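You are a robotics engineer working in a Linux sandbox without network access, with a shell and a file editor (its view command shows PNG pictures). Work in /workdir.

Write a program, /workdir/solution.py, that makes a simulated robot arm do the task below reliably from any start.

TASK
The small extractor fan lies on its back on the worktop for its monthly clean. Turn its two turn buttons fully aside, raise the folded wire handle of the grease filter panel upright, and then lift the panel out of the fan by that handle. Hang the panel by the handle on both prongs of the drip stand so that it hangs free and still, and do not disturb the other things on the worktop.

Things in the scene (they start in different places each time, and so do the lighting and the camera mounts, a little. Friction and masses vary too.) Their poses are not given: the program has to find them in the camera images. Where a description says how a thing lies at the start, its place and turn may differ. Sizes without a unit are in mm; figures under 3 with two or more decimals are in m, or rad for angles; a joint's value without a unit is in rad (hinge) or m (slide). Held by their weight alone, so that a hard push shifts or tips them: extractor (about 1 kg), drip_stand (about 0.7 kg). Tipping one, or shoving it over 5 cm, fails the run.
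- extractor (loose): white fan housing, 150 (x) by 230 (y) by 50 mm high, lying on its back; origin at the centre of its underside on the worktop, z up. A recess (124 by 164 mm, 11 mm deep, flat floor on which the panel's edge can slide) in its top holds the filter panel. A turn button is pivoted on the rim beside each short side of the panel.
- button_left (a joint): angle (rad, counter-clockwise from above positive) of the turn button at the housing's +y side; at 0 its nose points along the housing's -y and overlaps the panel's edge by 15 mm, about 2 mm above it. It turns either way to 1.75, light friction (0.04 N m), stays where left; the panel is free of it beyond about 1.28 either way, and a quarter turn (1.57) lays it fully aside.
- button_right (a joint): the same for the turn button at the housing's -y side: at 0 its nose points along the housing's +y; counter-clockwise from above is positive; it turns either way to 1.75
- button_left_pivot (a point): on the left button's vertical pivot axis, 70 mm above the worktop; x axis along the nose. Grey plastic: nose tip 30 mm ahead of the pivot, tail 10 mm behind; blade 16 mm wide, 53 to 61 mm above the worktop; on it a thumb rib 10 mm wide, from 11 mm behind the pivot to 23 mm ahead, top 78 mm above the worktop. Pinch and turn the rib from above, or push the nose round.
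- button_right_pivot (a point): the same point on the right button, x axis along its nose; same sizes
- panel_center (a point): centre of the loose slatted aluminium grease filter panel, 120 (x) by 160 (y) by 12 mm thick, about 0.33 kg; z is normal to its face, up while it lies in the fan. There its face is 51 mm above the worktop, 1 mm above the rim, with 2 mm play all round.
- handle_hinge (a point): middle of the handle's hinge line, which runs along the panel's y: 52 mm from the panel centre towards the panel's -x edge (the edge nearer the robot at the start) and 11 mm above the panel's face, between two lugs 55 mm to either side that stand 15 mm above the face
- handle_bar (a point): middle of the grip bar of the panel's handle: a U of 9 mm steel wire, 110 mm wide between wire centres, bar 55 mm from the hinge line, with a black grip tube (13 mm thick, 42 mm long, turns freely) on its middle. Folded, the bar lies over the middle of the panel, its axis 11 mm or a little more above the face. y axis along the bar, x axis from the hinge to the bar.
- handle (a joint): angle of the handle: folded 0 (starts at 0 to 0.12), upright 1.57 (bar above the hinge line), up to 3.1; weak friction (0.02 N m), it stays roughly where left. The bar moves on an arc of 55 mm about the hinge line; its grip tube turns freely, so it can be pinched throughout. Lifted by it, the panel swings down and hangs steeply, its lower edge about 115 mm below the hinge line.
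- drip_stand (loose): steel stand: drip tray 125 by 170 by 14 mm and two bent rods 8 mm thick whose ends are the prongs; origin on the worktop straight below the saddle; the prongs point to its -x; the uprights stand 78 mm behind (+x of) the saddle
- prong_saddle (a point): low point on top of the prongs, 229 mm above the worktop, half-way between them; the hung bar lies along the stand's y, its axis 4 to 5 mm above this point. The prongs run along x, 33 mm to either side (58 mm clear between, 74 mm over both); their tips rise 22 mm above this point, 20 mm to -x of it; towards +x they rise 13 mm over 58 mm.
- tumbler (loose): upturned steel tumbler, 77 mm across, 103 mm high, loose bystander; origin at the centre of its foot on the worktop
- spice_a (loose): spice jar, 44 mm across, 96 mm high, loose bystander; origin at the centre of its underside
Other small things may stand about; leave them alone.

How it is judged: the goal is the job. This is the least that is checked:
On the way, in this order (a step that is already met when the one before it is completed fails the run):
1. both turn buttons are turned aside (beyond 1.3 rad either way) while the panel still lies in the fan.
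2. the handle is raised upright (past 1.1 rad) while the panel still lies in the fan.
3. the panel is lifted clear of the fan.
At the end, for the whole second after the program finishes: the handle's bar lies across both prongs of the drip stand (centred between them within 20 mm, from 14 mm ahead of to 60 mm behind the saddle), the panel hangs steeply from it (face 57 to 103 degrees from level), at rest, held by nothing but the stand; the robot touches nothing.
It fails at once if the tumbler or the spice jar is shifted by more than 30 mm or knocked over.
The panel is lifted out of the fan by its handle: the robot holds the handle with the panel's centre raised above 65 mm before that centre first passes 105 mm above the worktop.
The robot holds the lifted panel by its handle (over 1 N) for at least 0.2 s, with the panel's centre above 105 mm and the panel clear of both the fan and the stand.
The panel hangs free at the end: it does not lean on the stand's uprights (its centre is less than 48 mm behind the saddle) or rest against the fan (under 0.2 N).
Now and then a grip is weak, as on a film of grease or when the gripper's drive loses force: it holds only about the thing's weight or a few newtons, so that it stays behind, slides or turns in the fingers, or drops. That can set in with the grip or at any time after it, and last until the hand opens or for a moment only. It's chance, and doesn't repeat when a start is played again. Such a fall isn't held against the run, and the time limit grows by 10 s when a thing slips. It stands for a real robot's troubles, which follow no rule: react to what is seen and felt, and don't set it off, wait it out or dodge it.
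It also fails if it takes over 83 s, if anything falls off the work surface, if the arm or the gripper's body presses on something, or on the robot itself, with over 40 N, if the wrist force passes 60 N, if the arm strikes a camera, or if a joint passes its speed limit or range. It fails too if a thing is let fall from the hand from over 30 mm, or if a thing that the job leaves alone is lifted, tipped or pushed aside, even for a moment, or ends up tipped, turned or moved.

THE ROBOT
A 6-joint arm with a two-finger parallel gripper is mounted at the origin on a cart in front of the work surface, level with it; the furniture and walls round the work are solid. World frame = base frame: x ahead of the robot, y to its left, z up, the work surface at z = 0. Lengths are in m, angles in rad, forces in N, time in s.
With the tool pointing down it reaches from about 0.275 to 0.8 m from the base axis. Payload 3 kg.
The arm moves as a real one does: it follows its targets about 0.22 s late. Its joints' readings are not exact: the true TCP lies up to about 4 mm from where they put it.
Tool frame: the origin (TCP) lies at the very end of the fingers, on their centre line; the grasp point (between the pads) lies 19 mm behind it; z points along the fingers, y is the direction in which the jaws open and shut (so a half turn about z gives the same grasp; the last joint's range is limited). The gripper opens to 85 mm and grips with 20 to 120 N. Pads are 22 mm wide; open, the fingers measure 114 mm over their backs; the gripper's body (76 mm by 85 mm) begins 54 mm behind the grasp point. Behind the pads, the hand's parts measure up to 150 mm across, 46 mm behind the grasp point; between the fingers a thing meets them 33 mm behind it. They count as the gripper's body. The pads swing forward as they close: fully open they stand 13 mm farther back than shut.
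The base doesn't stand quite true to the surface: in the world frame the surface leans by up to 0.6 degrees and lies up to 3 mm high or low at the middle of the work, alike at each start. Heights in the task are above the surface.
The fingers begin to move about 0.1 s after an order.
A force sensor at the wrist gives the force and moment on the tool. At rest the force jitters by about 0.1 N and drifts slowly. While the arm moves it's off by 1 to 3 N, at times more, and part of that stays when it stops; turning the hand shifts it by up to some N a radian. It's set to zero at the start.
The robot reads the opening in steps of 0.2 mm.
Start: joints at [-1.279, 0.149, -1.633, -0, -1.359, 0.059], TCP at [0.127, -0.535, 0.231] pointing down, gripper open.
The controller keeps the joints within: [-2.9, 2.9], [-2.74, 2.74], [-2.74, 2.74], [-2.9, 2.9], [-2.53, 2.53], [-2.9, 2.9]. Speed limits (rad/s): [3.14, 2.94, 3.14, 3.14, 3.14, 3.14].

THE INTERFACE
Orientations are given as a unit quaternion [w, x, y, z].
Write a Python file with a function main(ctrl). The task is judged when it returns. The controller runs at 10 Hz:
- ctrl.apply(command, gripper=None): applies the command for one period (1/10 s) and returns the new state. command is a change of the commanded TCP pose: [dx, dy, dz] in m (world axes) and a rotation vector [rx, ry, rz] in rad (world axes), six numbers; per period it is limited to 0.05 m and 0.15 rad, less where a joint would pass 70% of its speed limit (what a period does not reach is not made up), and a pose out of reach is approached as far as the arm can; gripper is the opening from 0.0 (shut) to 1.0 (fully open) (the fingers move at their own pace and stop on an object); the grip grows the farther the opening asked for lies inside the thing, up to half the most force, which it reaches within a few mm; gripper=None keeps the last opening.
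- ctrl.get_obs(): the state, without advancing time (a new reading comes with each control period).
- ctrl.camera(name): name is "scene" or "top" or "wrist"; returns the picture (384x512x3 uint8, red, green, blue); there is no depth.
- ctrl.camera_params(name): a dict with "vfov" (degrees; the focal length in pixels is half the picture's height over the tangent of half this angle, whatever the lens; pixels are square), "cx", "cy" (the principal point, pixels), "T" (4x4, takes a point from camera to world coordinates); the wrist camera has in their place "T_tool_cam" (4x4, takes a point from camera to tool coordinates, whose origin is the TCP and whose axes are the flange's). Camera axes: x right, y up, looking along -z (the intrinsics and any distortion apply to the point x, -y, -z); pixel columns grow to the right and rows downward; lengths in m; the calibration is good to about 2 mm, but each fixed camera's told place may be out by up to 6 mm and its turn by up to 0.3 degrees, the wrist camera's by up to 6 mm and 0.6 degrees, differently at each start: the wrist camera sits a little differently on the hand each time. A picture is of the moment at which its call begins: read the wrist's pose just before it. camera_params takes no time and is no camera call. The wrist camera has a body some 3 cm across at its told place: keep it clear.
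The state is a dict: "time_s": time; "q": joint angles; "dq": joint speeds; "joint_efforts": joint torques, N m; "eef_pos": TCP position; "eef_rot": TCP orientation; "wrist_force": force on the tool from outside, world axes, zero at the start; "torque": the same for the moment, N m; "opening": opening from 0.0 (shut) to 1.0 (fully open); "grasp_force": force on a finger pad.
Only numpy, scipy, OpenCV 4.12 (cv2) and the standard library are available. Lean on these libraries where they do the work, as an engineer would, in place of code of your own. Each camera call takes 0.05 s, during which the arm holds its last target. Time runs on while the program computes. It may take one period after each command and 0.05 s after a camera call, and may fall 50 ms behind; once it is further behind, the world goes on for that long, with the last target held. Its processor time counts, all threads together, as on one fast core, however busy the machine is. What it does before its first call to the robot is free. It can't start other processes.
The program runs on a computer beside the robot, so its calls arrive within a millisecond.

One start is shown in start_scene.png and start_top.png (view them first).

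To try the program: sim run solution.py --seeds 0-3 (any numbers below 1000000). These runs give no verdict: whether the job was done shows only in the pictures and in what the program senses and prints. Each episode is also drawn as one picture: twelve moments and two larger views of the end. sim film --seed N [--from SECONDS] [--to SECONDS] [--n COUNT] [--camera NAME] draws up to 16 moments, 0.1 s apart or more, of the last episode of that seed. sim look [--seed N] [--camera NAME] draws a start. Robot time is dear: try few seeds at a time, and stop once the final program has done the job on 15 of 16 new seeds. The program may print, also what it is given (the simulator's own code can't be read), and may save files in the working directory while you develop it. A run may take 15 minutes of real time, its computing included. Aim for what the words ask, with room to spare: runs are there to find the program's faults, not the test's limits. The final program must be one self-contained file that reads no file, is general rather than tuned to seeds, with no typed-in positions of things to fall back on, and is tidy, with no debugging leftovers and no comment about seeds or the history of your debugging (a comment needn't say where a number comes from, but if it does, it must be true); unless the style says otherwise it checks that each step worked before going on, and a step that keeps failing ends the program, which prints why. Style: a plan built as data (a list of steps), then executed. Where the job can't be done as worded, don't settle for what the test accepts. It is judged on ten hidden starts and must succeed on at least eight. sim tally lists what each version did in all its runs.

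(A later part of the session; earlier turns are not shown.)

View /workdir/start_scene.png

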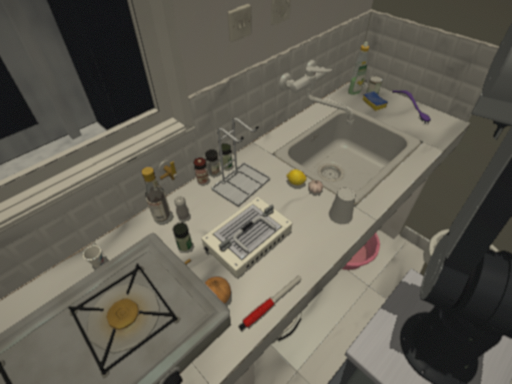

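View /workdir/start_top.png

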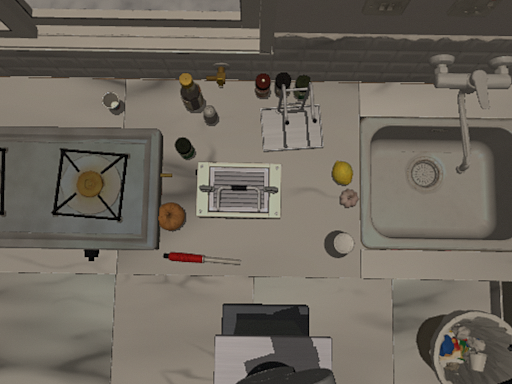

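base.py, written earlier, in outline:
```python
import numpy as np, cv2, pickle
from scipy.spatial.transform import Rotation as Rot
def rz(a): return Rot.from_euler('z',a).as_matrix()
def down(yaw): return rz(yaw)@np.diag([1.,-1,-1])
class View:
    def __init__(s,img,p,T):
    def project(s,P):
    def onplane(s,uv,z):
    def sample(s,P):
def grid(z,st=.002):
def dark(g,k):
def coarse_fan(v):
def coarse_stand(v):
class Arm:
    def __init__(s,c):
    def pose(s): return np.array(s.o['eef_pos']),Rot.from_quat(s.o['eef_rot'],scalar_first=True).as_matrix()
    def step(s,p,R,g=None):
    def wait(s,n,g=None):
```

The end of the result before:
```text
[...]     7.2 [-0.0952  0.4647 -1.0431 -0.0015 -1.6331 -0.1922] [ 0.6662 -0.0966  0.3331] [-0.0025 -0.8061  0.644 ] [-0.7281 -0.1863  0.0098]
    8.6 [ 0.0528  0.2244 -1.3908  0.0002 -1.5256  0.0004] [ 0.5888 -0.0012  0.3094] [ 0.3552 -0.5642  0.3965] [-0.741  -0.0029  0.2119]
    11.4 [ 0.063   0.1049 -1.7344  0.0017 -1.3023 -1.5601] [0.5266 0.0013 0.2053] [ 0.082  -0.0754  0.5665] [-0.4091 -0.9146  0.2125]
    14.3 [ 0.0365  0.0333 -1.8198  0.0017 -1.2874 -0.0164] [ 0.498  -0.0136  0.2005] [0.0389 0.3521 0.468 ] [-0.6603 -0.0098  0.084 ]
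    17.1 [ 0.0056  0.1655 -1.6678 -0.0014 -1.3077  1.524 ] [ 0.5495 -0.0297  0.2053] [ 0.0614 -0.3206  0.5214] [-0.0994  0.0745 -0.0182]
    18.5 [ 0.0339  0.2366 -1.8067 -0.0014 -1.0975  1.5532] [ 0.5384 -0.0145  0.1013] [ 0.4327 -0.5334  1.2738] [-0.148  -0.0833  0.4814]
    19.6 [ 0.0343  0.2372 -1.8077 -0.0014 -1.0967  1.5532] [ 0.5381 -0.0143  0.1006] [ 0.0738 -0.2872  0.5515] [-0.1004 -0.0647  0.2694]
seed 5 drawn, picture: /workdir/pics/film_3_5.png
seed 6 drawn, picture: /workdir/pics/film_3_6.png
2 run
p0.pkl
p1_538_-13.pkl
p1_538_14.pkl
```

```bash
cd /workdir; python3 -c "
import cv2,numpy as np,pickle
for k,n in enumerate(['p1_538_14','p1_538_-13']):
  d=pickle.load(open(f'data/{n}.pkl','rb'))
  I=[v[1][...,::-1] for v in d['views']]+[d['scene'][1][...,::-1]]
  I=[cv2.resize(i,None,fx=1.25,fy=1.25,interpolation=cv2.INTER_CUBIC) for i in I]
  cv2.imwrite(f'm{k}.png',np.vstack([np.hstack(I[:3]),np.hstack(I[3:6]),np.hstack(I[6:])])); print(d['wp'])"
```

View /workdir/m0.png

View /workdir/m1.png

```text
{'vfov': 51.666948794133184, 'cx': 257.50646867695946, 'cy': 190.49423891760156, 'T_tool_cam': array([[-3.74858365e-04,  9.47680542e-01,  3.19220066e-01,
         8.29873525e-02],
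       [ 9.99999754e-01,  5.44709243e-04, -4.42804488e-04,
         1.04693095e-02],
       [-5.93519317e-04,  3.19219821e-01, -9.47680512e-01,
        -1.42007448e-01],
       [ 0.00000000e+00,  0.00000000e+00,  0.00000000e+00,
         1.00000000e+00]])}
{'vfov': 51.666948794133184, 'cx': 257.50646867695946, 'cy': 190.49423891760156, 'T_tool_cam': array([[-3.74858365e-04,  9.47680542e-01,  3.19220066e-01,
         8.29839690e-02],
       [ 9.99999754e-01,  5.44709243e-04, -4.42804488e-04,
         1.04762423e-02],
       [-5.93519317e-04,  3.19219821e-01, -9.47680512e-01,
        -1.42013129e-01],
       [ 0.00000000e+00,  0.00000000e+00,  0.00000000e+00,
         1.00000000e+00]])}
```

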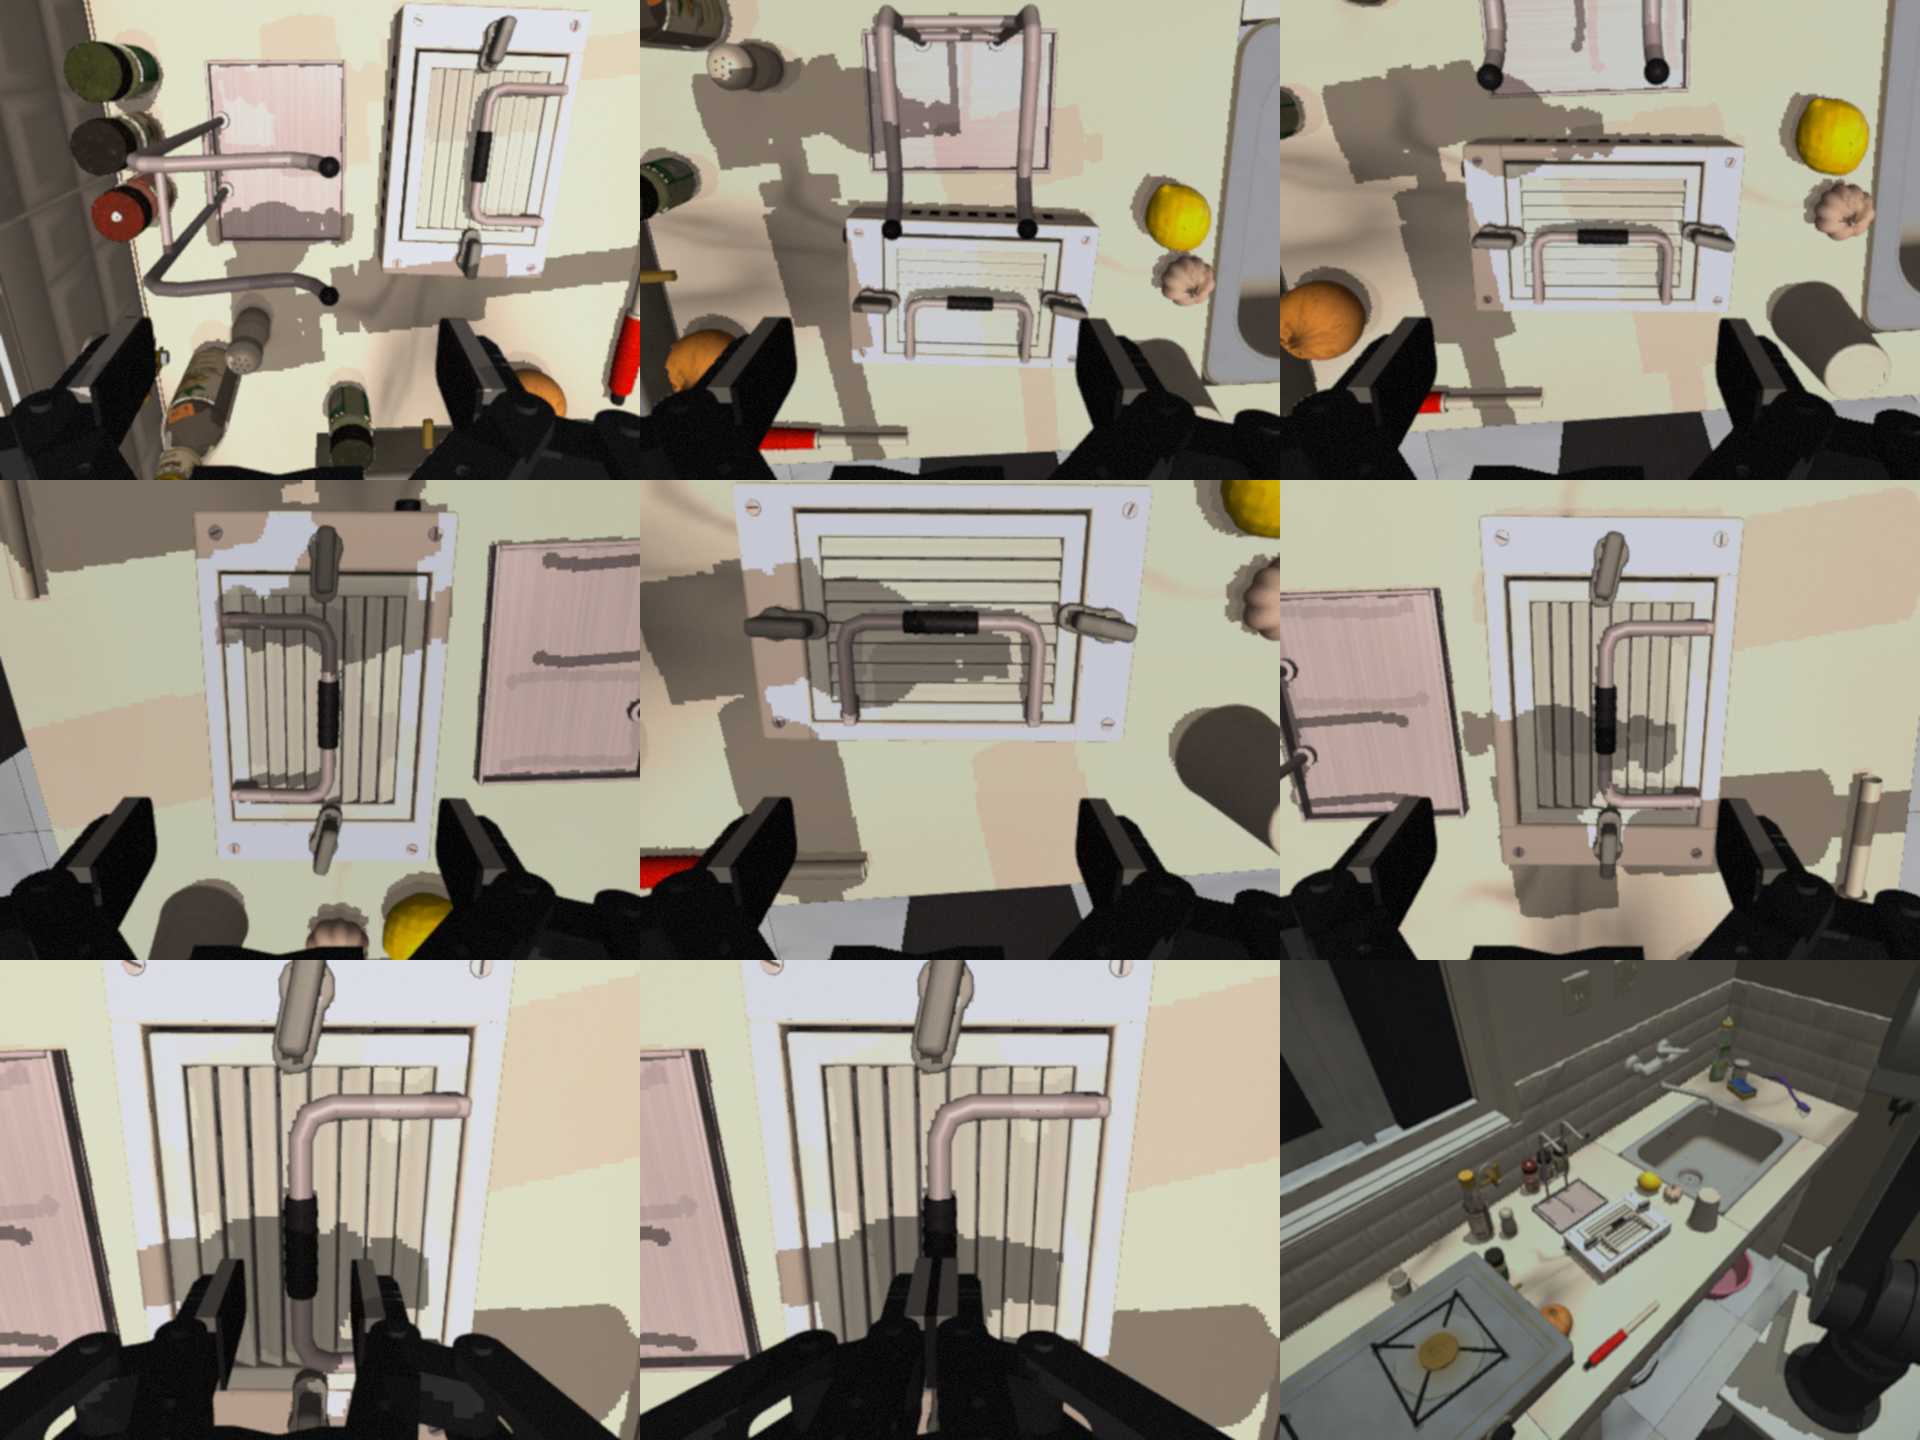

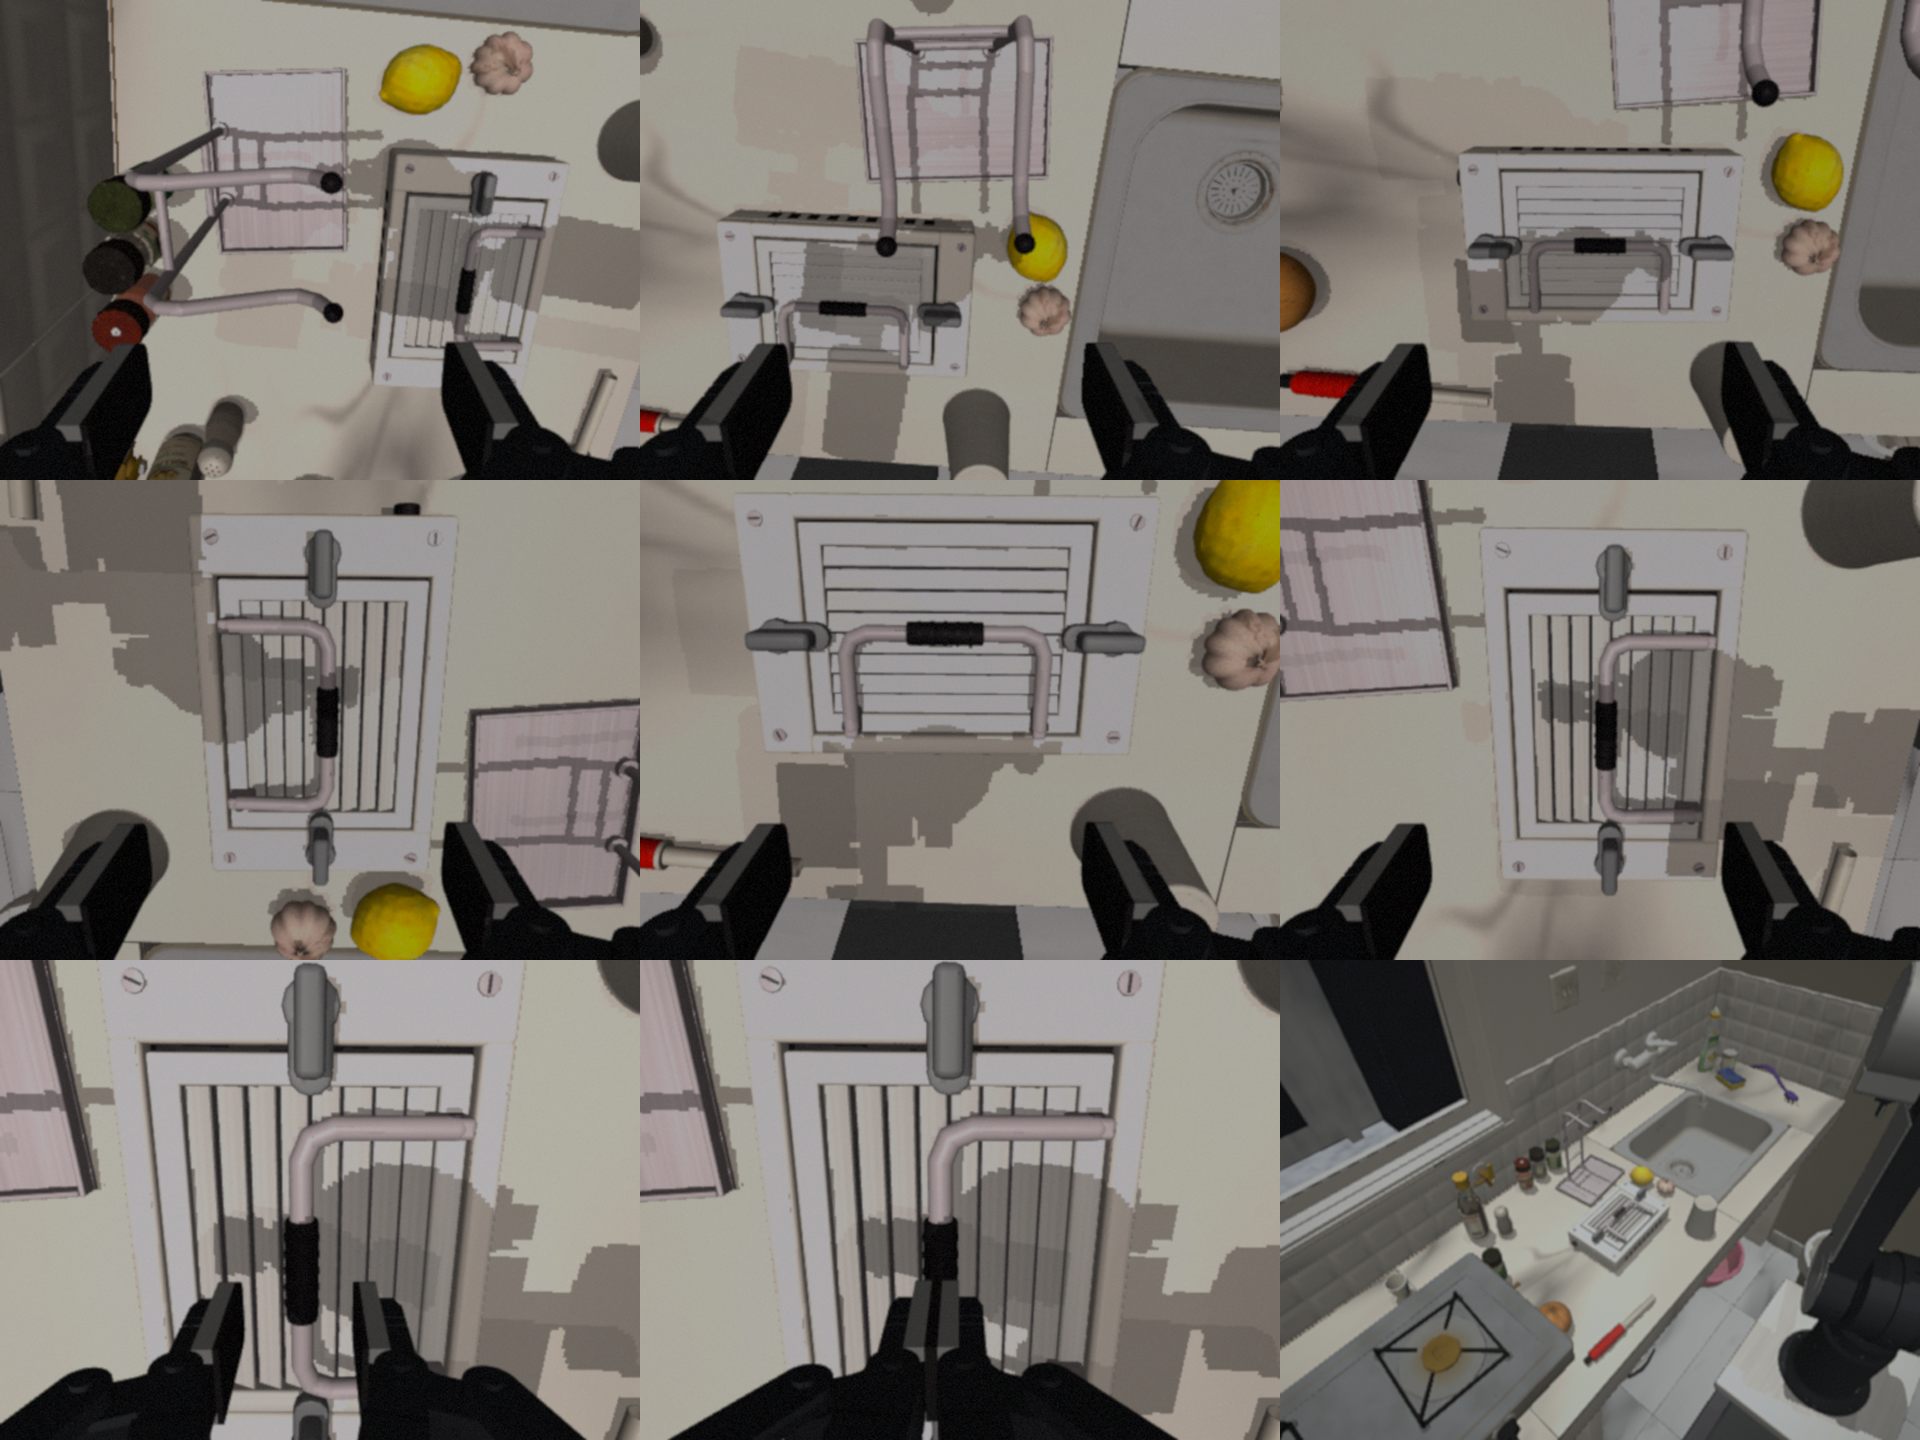

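```bash
cd /workdir; cat > t1.py <<'E'
from base import *
def pose(o):
    T=np.eye(4);T[:3,3]=o['eef_pos'];T[:3,:3]=Rot.from_quat(o['eef_rot'],scalar_first=True).as_matrix();return T
rows=[]
for n,F,a in [('p1_538_14',[.538,.014,.05],-.087),('p1_538_-13',[.538,-.014,.05],.052)]:
    d=pickle.load(open(f'data/{n}.pkl','rb')); r=[]
    for i in (3,4,5):
        o,im=d['views'][i]; v=View(im,d['wp'],pose(o)@d['wp']['T_tool_cam'])
        X,Y=np.meshgrid(np.arange(-.09,.09,.0004),np.arange(-.13,.13,.0004))
        r.append(v.sample(np.stack([X,Y,0*X],-1)@rz(a).T+F))
    mx=np.max([cv2.cvtColor(d['views'][i][1],cv2.COLOR_RGB2GRAY) for i in (0,1,3,5)],0)
    r.append(np.pad(mx,((0,r[0].shape[0]-384),(0,0))))
    print(mx[250:285:2,100:130:2])
    rows.append(np.hstack(r))
    L=d['log']; f=np.array([l[0]['wrist_force'] for l in L]); print(abs(f).max(0)); print([round(l[0]['opening'],2) for l in L[-32:]])
cv2.imwrite('m.png',np.vstack(rows))
E
python3 t1.py
```

View /workdir/m.png

```text
[[176 179 178 179 179 179 177 180 206 179 221 222 223 223 223]
 [165 165 165 166 168 168 166 165 176 165 218 222 223 223 223]
 [ 68  67  67  70  68  66  57  46  53  52 154 221 222 223 223]
 [ 70  73  74  71  72  58  21  14  13  16  72 211 222 222 222]
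 [ 70  73  75  72  63  29  14  15  17  11  27 196 221 223 222]
 [ 69  71  71  69  37  17  11  15  16  13  17 148 222 223 223]
 [ 72  74  73  47  19  12  10   7  16  12  17 136 222 222 222]
 [ 72  72  62  22  17  18  18  17  13  12  12 113 221 223 222]
 [ 72  64  28  18   9   8  10  16  13   8  13 106 220 222 224]
 [ 68  43  18  11  17  12  12  12  11  13  12  67 211 222 223]
 [ 50  17  14  13  11  15  13  10   9   9   9  52 174 222 223]
 [ 24  16  14  15  12  13  12  10   6  11  13  33 173 221 221]
 [ 15  12  11  14   9   8  15  16  12  10  12  26 172 222 222]
 [ 13  14  16  10  10  10  12  12  14  10  11  18 143 221 211]
 [ 10  11  10   7  12  10   7  12  16   8  11  18 139 208 199]
 [ 11  13   7  10  15  12  17  15  13  11  14  12 110 201 198]
 [ 13  13   9   4  10  12  14  12  10   9  11  13  98 198 200]
 [  9  15  15   9  12  15  11  12  11  13  11  14  78 189 201]]
[2.0139 2.1156 2.7554]
[1.0, 1.0, 1.0, 1.0, 1.0, 1.0, 1.0, 1.0, 1.0, 0.86, 0.69, 0.51, 0.4, 0.4, 0.4, 0.4, 0.4, 0.4, 0.4, 0.4, 0.4, 0.4, 0.24, 0.07, 0.0, 0.0, 0.0, 0.0, 0.0, 0.0, 0.0, 0.0]
[[155 154 154 154 155 154 156 156 154 158 155 153 154 156 155]
 [157 159 156 153 154 155 155 155 155 156 154 154 158 159 156]
 [156 158 158 155 154 155 156 155 155 157 156 155 158 159 163]
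 [156 155 157 154 156 153 154 154 156 156 156 154 158 159 166]
 [155 157 157 154 155 155 156 155 154 154 154 155 157 164 165]
 [155 158 158 155 155 154 154 155 155 155 155 154 165 165 167]
 [156 159 157 155 154 155 155 154 155 154 155 163 165 166 167]
 [157 158 159 154 155 154 156 156 155 154 158 166 167 167 164]
 [155 157 158 153 154 154 153 153 155 156 166 168 165 167 167]
 [155 158 157 154 155 154 154 154 156 164 165 166 167 166 167]
 [155 158 158 155 156 153 154 154 162 165 166 165 166 166 166]
 [156 158 159 156 154 155 152 153 166 166 166 165 167 167 167]
 [120 123 124 125 118 116 111 123 162 164 163 166 163 164 167]
 [ 54  53  56  48  18   7  10  17 109 167 165 165 165 167 165]
 [ 58  58  56  25  11   7   7   6  53 157 168 166 167 166 165]
 [ 58  57  32  11   9  11  12   9  24 148 167 166 165 164 165]
 [ 57  50  16   9   9   9   8   9  14 124 166 168 168 167 165]
 [ 52  20  15   8  10   5   9   8  15 104 164 166 167 164 165]]
[2.1115 2.0035 1.7366]
[1.0, 1.0, 1.0, 1.0, 1.0, 1.0, 1.0, 1.0, 1.0, 0.86, 0.69, 0.51, 0.4, 0.4, 0.4, 0.4, 0.4, 0.4, 0.4, 0.4, 0.4, 0.4, 0.24, 0.07, 0.0, 0.0, 0.0, 0.0, 0.0, 0.0, 0.0, 0.0]
[ WARN:0@0.616] global loadsave.cpp:1063 imwrite_ Unsupported depth image for selected encoder is fallbacked to CV_8U.
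```

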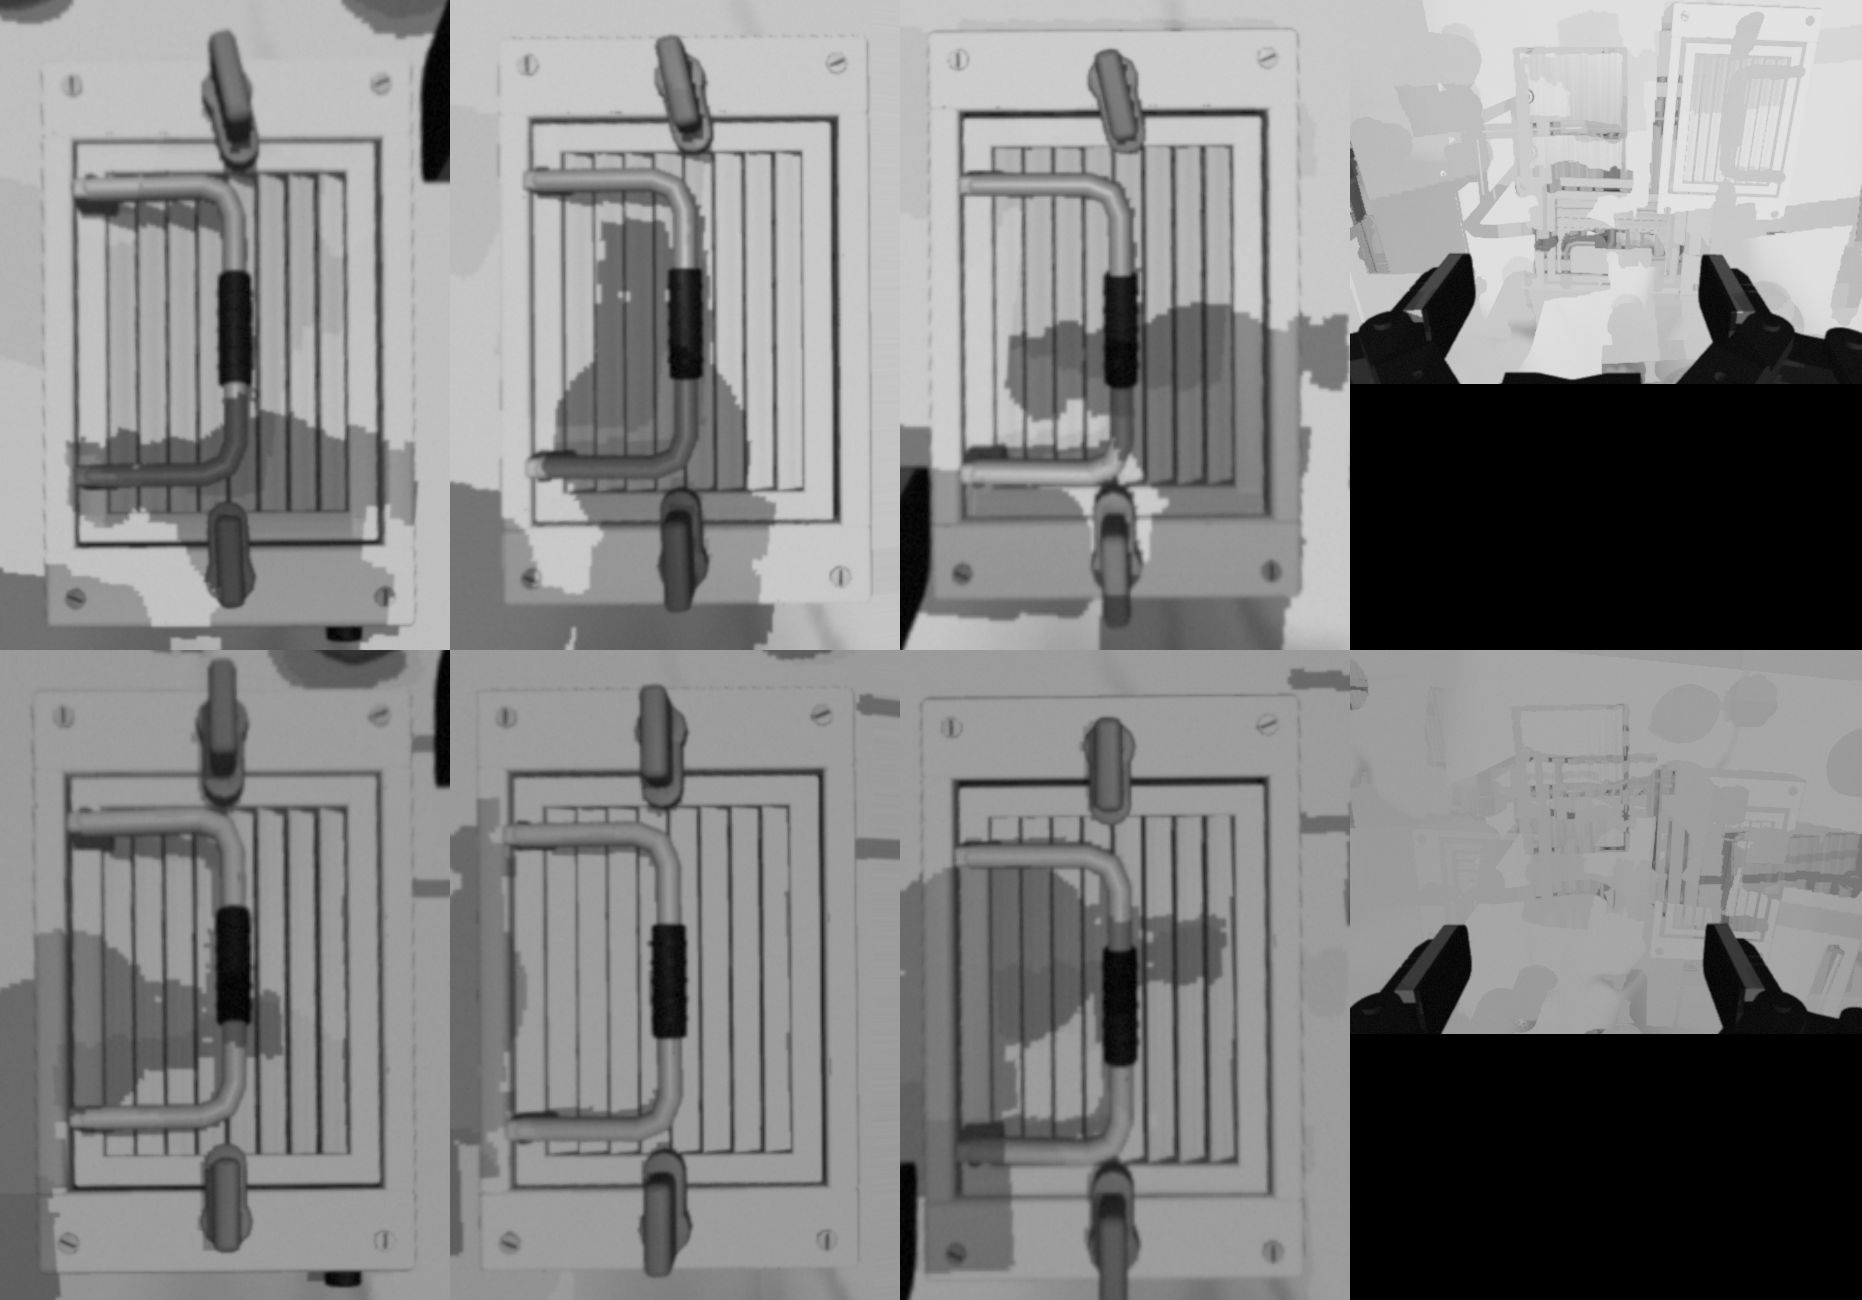

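```bash
cd /workdir; cat > part_vision.py <<'E'
"""Take the grease filter panel out of the extractor fan and hang it on the drip stand.

The top camera gives rough places. A few wrist pictures are then fitted together, which yields
the poses of the things and the true mount of the wrist camera at once. The job itself is the
list PLAN at the end of this file. Units: m, rad, N, s.
"""
from dataclasses import dataclass
from typing import Callable

import cv2
import numpy as np
from scipy.optimize import least_squares
from scipy.spatial.transform import Rotation

UP = np.array([0.0, 0.0, 1.0])
QUARTER = np.pi / 2

# The fan, in its own frame.
RIM_Z = 0.050
RECESS_HALF = (0.062, 0.082)
PIVOT_Y = 0.095
RIB_WIDTH = 0.010
FACE_Z = 0.051
HINGE = np.array([-0.052, 0.0, 0.062])
HANDLE_RADIUS = 0.055
TUBE_WIDTH, TUBE_LENGTH = 0.013, 0.042

# The stand, in its own frame. Each prong ends in a black cap.
CAPS = np.array([[-0.020, 0.033, 0.247], [-0.020, -0.033, 0.247]])
CAP_WIDTH = 0.011
TRAY_X, TRAY_HALF_Y, TRAY_Z = (-0.035, 0.090), 0.085, 0.014
HUNG_BAR_Z = 0.2335

# The hand, in the tool frame.
FULL_OPENING = 0.085
OPEN_PAD_EDGE = np.array([0.011, 0.0, -0.013])  # between the open pads' tips, on the camera's side


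class StepFailed(Exception):
    """A step did not have its effect."""


# ---------------------------------------------------------------- geometry

def frame(position, rotation):
    pose = np.eye(4)
    pose[:3, :3], pose[:3, 3] = rotation, position
    return pose


def turn(rotvec):
    return Rotation.from_rotvec(rotvec).as_matrix()


def pointing_down(yaw):
    """Tool orientation with the fingers down and the camera's side towards yaw."""
    return turn(yaw * UP) @ np.diag([1.0, -1.0, -1.0])


@dataclass
class Place:
    """Pose of a thing that stands on the worktop."""
    origin: np.ndarray
    yaw: float

    def to_world(self, points):
        return np.asarray(points) @ turn(self.yaw * UP).T + self.origin

    def to_local(self, points):
        return (np.asarray(points) - self.origin) @ turn(self.yaw * UP)


# ---------------------------------------------------------------- vision

class View:
    """A grey picture and the camera that took it, mounted on the tool or fixed in the world."""

    def __init__(self, picture, params, mount, tool=np.eye(4)):
        self.grey = cv2.cvtColor(picture, cv2.COLOR_RGB2GRAY).astype(np.float32)
        self.focal = picture.shape[0] / 2 / np.tan(np.radians(params["vfov"]) / 2)
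        self.centre = np.array([params["cx"], params["cy"]])
        self.tool = tool
        self.set_mount(mount)

    def set_mount(self, mount):
        pose = self.tool @ mount
        self.axes, self.eye = pose[:3, :3], pose[:3, 3]

    def project(self, points):
        local = (np.asarray(points) - self.eye) @ self.axes
        return self.centre + self.focal * local[..., :2] * [-1, 1] / local[..., 2:]

    def pixel_size(self, point):
        return (self.eye - point) @ self.axes[:, 2] / self.focal

    def ray(self, pixel):
        u, v = (pixel - self.centre) / self.focal
        return self.axes @ [u, -v, -1.0] / np.sqrt(u * u + v * v + 1)

    def at_height(self, pixel, z):
        ray = self.ray(pixel)
        return self.eye + ray * (z - self.eye[2]) / ray[2]

    def miss(self, pixel, point):
        """A vector as long as the distance by which the pixel's ray misses the point."""
        return np.cross(self.ray(pixel), point - self.eye)

    def sample(self, grid, image=None):
        pixels = self.project(grid).astype(np.float32)
        return cv2.remap(self.grey if image is None else image, pixels, None, cv2.INTER_LINEAR,
                         borderMode=cv2.BORDER_REPLICATE)


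def level_grid(xs, ys, z):
    return np.stack(np.broadcast_arrays(xs[:, None], ys[None, :], z), axis=-1)


def disc(diameter):
    size = int(diameter) | 1
    return cv2.getStructuringElement(cv2.MORPH_ELLIPSE, (size, size))


def darkness(grey, size):
    """How much darker (0 to 1) than their surroundings the details narrower than size are."""
    return 1 - grey / np.maximum(cv2.morphologyEx(grey, cv2.MORPH_CLOSE, disc(size)), 1)


def match_fan(view, near, reach, yaws):
    """Find the fan by the dark gap round its panel and the black tube in the middle."""
    cell, half = 0.002, 55
    span = np.arange(-reach - half * cell, reach + half * cell, cell)
    grid = level_grid(span, span, RIM_Z) + near
    dark = darkness(view.sample(grid), 11)
    span = np.arange(-half, half + 1) * cell
    matches = []
    for yaw in yaws:
        x, y, _ = np.moveaxis(np.abs(level_grid(span, span, 0.0) @ turn(yaw * UP)), -1, 0)
        gap = np.exp(-((np.maximum(x - RECESS_HALF[0], y - RECESS_HALF[1]) + 0.001) / 0.003) ** 2)
        tube = (x < TUBE_WIDTH / 2) & (y < TUBE_LENGTH / 2)
        scores = cv2.matchTemplate(dark, np.float32(gap + 0.5 * tube), cv2.TM_CCOEFF_NORMED)
        _, score, _, (column, row) = cv2.minMaxLoc(scores)
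        matches.append((score, Place(grid[row + half, column + half] - RIM_Z * UP, yaw)))
    score, fan = max(matches, key=lambda match: match[0])
    if score < 0.2:
        raise StepFailed("the fan is not to be seen")
    return fan


def match_stands(view, fan):
    """Places where two black dots stand over a tray's outline, the likeliest first."""
    dots = darkness(view.grey, 7)
    count, labels, stats, centres = cv2.connectedComponentsWithStats(np.uint8(dots > 0.6))
    caps = [(view.at_height(centres[i], CAPS[0, 2]), dots[labels == i].max())
            for i in range(1, count) if stats[i, 4] >= 4 and stats[i, 2:4].max() <= 9]
    lines = cv2.dilate(np.minimum(darkness(view.grey, 5), 0.25) / 0.25, disc(5))
    xs, ys = np.linspace(*TRAY_X, 30), np.linspace(-TRAY_HALF_Y, TRAY_HALF_Y, 30)
    tray = level_grid(xs, ys, TRAY_Z)
    outline = np.array([tray[0], tray[-1], tray[:, 0], tray[:, -1]])
    matches = []
    for left, left_dark in caps:
        for right, right_dark in caps:
            across = left - right
            yaw = np.arctan2(-across[0], across[1])
            if abs(np.linalg.norm(across) - 2 * CAPS[0, 1]) > 0.005 or abs(yaw) > 1.0:
                continue
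            stand = Place((left + right) / 2 - turn(yaw * UP) @ CAPS.mean(axis=0), yaw)
            if np.linalg.norm(stand.origin - fan.origin) > 0.1:
                score = left_dark + right_dark + view.sample(stand.to_world(outline), lines).mean()
                matches.append((score, stand))
    return [stand for _, stand in sorted(matches, key=lambda match: -match[0])]


def recess_edge(view, fan):
    """Pixels on the recess's edge, each with the axis and the coordinate it has in the fan."""
    found = []
    offsets = np.arange(0.007, -0.006, -0.0002)
    for axis, stretches in ((0, (-0.032, 0.0, 0.032)), (1, (-0.047, 0.047))):
        for side in (-1, 1):
            for middle in stretches:
                grid = level_grid(side * (RECESS_HALF[axis] + offsets),
                                  middle + np.linspace(-0.011, 0.011, 23), RIM_Z)
                grid = fan.to_world(grid[..., [1, 0, 2]] if axis else grid)
                strip = view.sample(grid)
                profile = np.median(strip / np.maximum(strip[:10].mean(axis=0), 1), axis=1)
                gap = profile.argmin()
                rim = np.flatnonzero(profile[:gap] > 0.85)
                if profile[gap] < 0.8 and rim.size:
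                    found.append((view.project(grid[rim[-1], 11]), axis, side * RECESS_HALF[axis]))
    return found


@dataclass
class Blob:
    pixel: np.ndarray
    direction: np.ndarray  # of its long axis in the picture


def black_blobs(view, near, reach, width, length):
    """Black patches of about the given size that appear within reach of a point, nearest first."""
    scale = view.pixel_size(near)
    mask = np.uint8(cv2.blur(view.grey, (3, 3)) < 0.2 * np.percentile(view.grey, 90))
    mask = cv2.morphologyEx(mask, cv2.MORPH_CLOSE, disc(3))
    mask = cv2.morphologyEx(mask, cv2.MORPH_OPEN, disc(0.55 * width / scale))
    blobs = []
    for contour in cv2.findContours(mask, cv2.RETR_EXTERNAL, cv2.CHAIN_APPROX_NONE)[0]:
        corners = cv2.boxPoints(cv2.minAreaRect(contour))
        short, long = sorted(np.diff(corners[:3], axis=0), key=np.linalg.norm)
        sizes = (np.linalg.norm([short, long], axis=1) + 1) * scale / [width, length]
        distance = np.linalg.norm(corners.mean(axis=0) - view.project(near)) * scale
        if distance < reach and 0.6 < sizes.min() and sizes.max() < 1.45:
            moments = cv2.moments(contour)
            pixel = np.array([moments["m10"], moments["m01"]]) / max(moments["m00"], 1e-6)
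            angle = np.arctan2(2 * moments["mu11"], moments["mu20"] - moments["mu02"]) / 2
            blobs.append((distance, Blob(pixel, np.array([np.cos(angle), np.sin(angle)]))))
    return [blob for _, blob in sorted(blobs, key=lambda pair: pair[0])]


def tube_blob(view, near, reach):
    blobs = black_blobs(view, near, reach, TUBE_WIDTH, TUBE_LENGTH)
    if not blobs:
        raise StepFailed("the handle's black tube is not to be seen")
    return blobs[0]


def cap_pixels(view, stand):
    blobs = [black_blobs(view, cap, 0.028, CAP_WIDTH, CAP_WIDTH) for cap in stand.to_world(CAPS)]
    if not all(blobs):
        raise StepFailed("the prongs' caps are not to be seen")
    return [found[0].pixel for found in blobs]


def pad_edge_pixel(views):
    """Where OPEN_PAD_EDGE appears: the fingers are what stays dark in all the wrist pictures."""
    brightest = np.max([view.grey for view in views], axis=0)
    _, labels = cv2.connectedComponents(np.uint8(brightest < 0.55 * np.median(brightest)))
    hand = np.isin(labels, labels[-1][labels[-1] > 0])
    hand = cv2.morphologyEx(np.uint8(hand), cv2.MORPH_OPEN, np.ones((5, 5), np.uint8))
    rows, columns = np.nonzero(hand)
    on_left = columns < views[0].centre[0]
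    tips = []
    for finger in (on_left, ~on_left):
        top = rows[finger].min()
        tips.append([columns[finger & (rows <= top + 2)].mean(), top - 0.5])
    return np.mean(tips, axis=0)


def edge_errors(view, edge, fan):
    return [fan.to_local(view.at_height(pixel, fan.origin[2] + RIM_Z))[axis] - coordinate
            for pixel, axis, coordinate in edge]


def fit_scene(fan_sights, stand_sights, told_mount, fan, stand):
    """Fit the wrist camera's mount, the fan and the stand to all the wrist pictures at once."""
    views = [view for view, _ in fan_sights + stand_sights]
    pad_pixel = pad_edge_pixel(views)
    pad_edge = (views[0].tool @ np.append(OPEN_PAD_EDGE, 1))[:3]

    def unpack(x):
        return (told_mount @ frame(x[:3], turn(x[3:6])),
                Place(fan.origin + x[6:9], fan.yaw + x[9]),
                Place(stand.origin + x[10:13], stand.yaw + x[13]))

    def residuals(x):
        mount, fan, stand = unpack(x)
        for view in views:
            view.set_mount(mount)
        errors = [edge_errors(view, edge, fan) for view, edge in fan_sights]
        errors += [view.miss(pixel, cap) for view, pixels in stand_sights
                   for pixel, cap in zip(pixels, stand.to_world(CAPS))]
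        errors.append(views[0].miss(pad_pixel, pad_edge))
        heights = [fan.origin[2] / 0.004, (stand.origin[2] - fan.origin[2]) / 0.0015]
        return np.concatenate([np.concatenate(errors) / 0.0004, x[:3] / 0.004, x[3:6] / 0.006, heights])

    fit = least_squares(residuals, np.zeros(14), loss="soft_l1", x_scale=0.003, ftol=1e-4, max_nfev=40)
    if np.median(np.abs(fit.fun)) > 2:
        raise StepFailed("the wrist pictures do not agree")
    return unpack(fit.x)
E
cat > t2.py <<'E'
from part_vision import *
import part_vision as pv, pickle,time
np.set_printoptions(precision=4,suppress=True,linewidth=160)
ls=pv.least_squares
def spy(*a,**k):
    r=ls(*a,**k); print('x',r.x*1e3,'\nres',r.fun.round(1),r.nfev); return r
pv.least_squares=spy
def pose(o): return frame(o['eef_pos'],Rotation.from_quat(o['eef_rot'],scalar_first=True).as_matrix())
out=[]
for n in ['p1_538_14','p1_538_-13']:
    d=pickle.load(open(f'data/{n}.pkl','rb')); p=d['top'][0]; top=View(d['top'][1],p,p['T'])
    t=time.process_time()
    fan=match_fan(top,top.at_height(top.centre,0),.25,np.radians(np.arange(-45,46,2))); st=match_stands(top,fan); print(fan,st,time.process_time()-t)
    M=d['wp']['T_tool_cam']; V=[View(im,d['wp'],M,pose(o)) for o,im in d['views']]
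    for idx in [(3,5),(3,4,5)]:
        for v in V:v.set_mount(M)
        t=time.process_time()
        fs=[(V[i],recess_edge(V[i],match_fan(V[i],fan.origin,.025,fan.yaw+np.radians(np.arange(-4,4.1,1))))) for i in idx]
        ss=[(V[i],cap_pixels(V[i],st[0])) for i in (0,1)]
        m,f,s=fit_scene(fs,ss,M,fan,st[0]); print(f,s,time.process_time()-t)
    for v in V:v.set_mount(m)
    for i in range(7):
        b=tube_blob(V[i],f.to_world([.003,0,.063]),.02); print('tube',f.to_local(V[i].at_height(b.pixel,f.origin[2]+.064))*1e3)
    print('shut tip',V[7].project((V[7].tool@[.011,0,0,1])[:3])*1.25)
    g=level_grid(np.arange(-.1,.15,.0005),np.arange(-.125,.125,.0005),.014)
    out.append(np.hstack([V[i].sample(s.to_world(g)) for i in (0,1)]+[top.sample(st[0].to_world(g))]))
cv2.imwrite('m.png',np.vstack(out).astype(np.uint8))
E
python3 t2.py
```

View /workdir/m.png

```text
Place(origin=array([0.5375, 0.013 , 0.    ]), yaw=np.float64(-0.08726646259971647)) [Place(origin=array([0.6883, 0.0123, 0.    ]), yaw=np.float64(-0.05569244929004763)), Place(origin=array([0.1307, 0.0024, 0.    ]), yaw=np.float64(-0.025496450575085487)), Place(origin=array([ 0.1938, -0.4443,  0.    ]), yaw=np.float64(-0.5286556418954683))] 0.2306202610000001
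x [-2.5666 -3.5494 -3.7092 -5.8939  0.1391  0.4075 -0.916   2.5535  0.8167 -6.9041 -0.4407  3.4255 -1.0175  1.1759] 
res [ 0.1  0.1 -0.4  0.5 -0.2 -0.4  0.6  0.3 -1.4  0.3 -0.2  0.1 -0.1 -0.2 -0.2  1.8 -0.7 -1.   1.9  0.1  0.4 -0.  -0.  -1.1  0.1  0.   1.5  0.  -0.5 -0.6 -0.1
  0.2  0.1  0.1 -0.1 -0.6 -0.9 -0.9 -1.   0.   0.1  0.2 -1.2] 14
Place(origin=array([0.5366, 0.0156, 0.0008]), yaw=np.float64(-0.09417060990721357)) Place(origin=array([ 0.6879,  0.0157, -0.001 ]), yaw=np.float64(-0.05451652023883243)) 0.238558037
x [-2.765  -3.6023 -3.2306 -4.6253 -0.4142  7.6745 -1.092   2.4443  0.5757  0.9761 -0.3591  3.5482 -1.5779  8.2911] 
res [-0.1 -0.  -0.5  0.9  0.3  0.2  1.3  1.1  0.2  1.7 -0.9 -1.  -1.1 -0.7 -0.2 -0.3 -0.4  0.3 -0.8 -2.1 -0.   0.4  0.3  0.6  0.7  2.7 -1.5 -2.   1.6 -0.1  0.4
 -0.  -0.  -0.6  0.1  0.   0.9  0.  -0.3 -0.5 -0.   0.2  0.1  0.2 -0.1 -0.7 -0.9 -0.8 -0.8 -0.1  1.3  0.1 -1.4] 9
Place(origin=array([0.5364, 0.0155, 0.0006]), yaw=np.float64(-0.08629033890489592)) Place(origin=array([ 0.688 ,  0.0158, -0.0016]), yaw=np.float64(-0.047401337380885096)) 0.24539585799999997
tube [ 4.313   0.7776 64.    ]
tube [ 3.0774 -0.9858 64.    ]
tube [ 2.8317 -0.0749 64.    ]
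tube [ 2.7976 -0.4861 64.    ]
Traceback (most recent call last):
  File "/workdir/t2.py", line 23, in <module>
    b=tube_blob(V[i],f.to_world([.003,0,.063]),.02); print('tube',f.to_local(V[i].at_height(b.pixel,f.origin[2]+.064))*1e3)
  File "/workdir/part_vision.py", line 221, in tube_blob
    raise StepFailed("the handle's black tube is not to be seen")
part_vision.StepFailed: the handle's black tube is not to be seen
```

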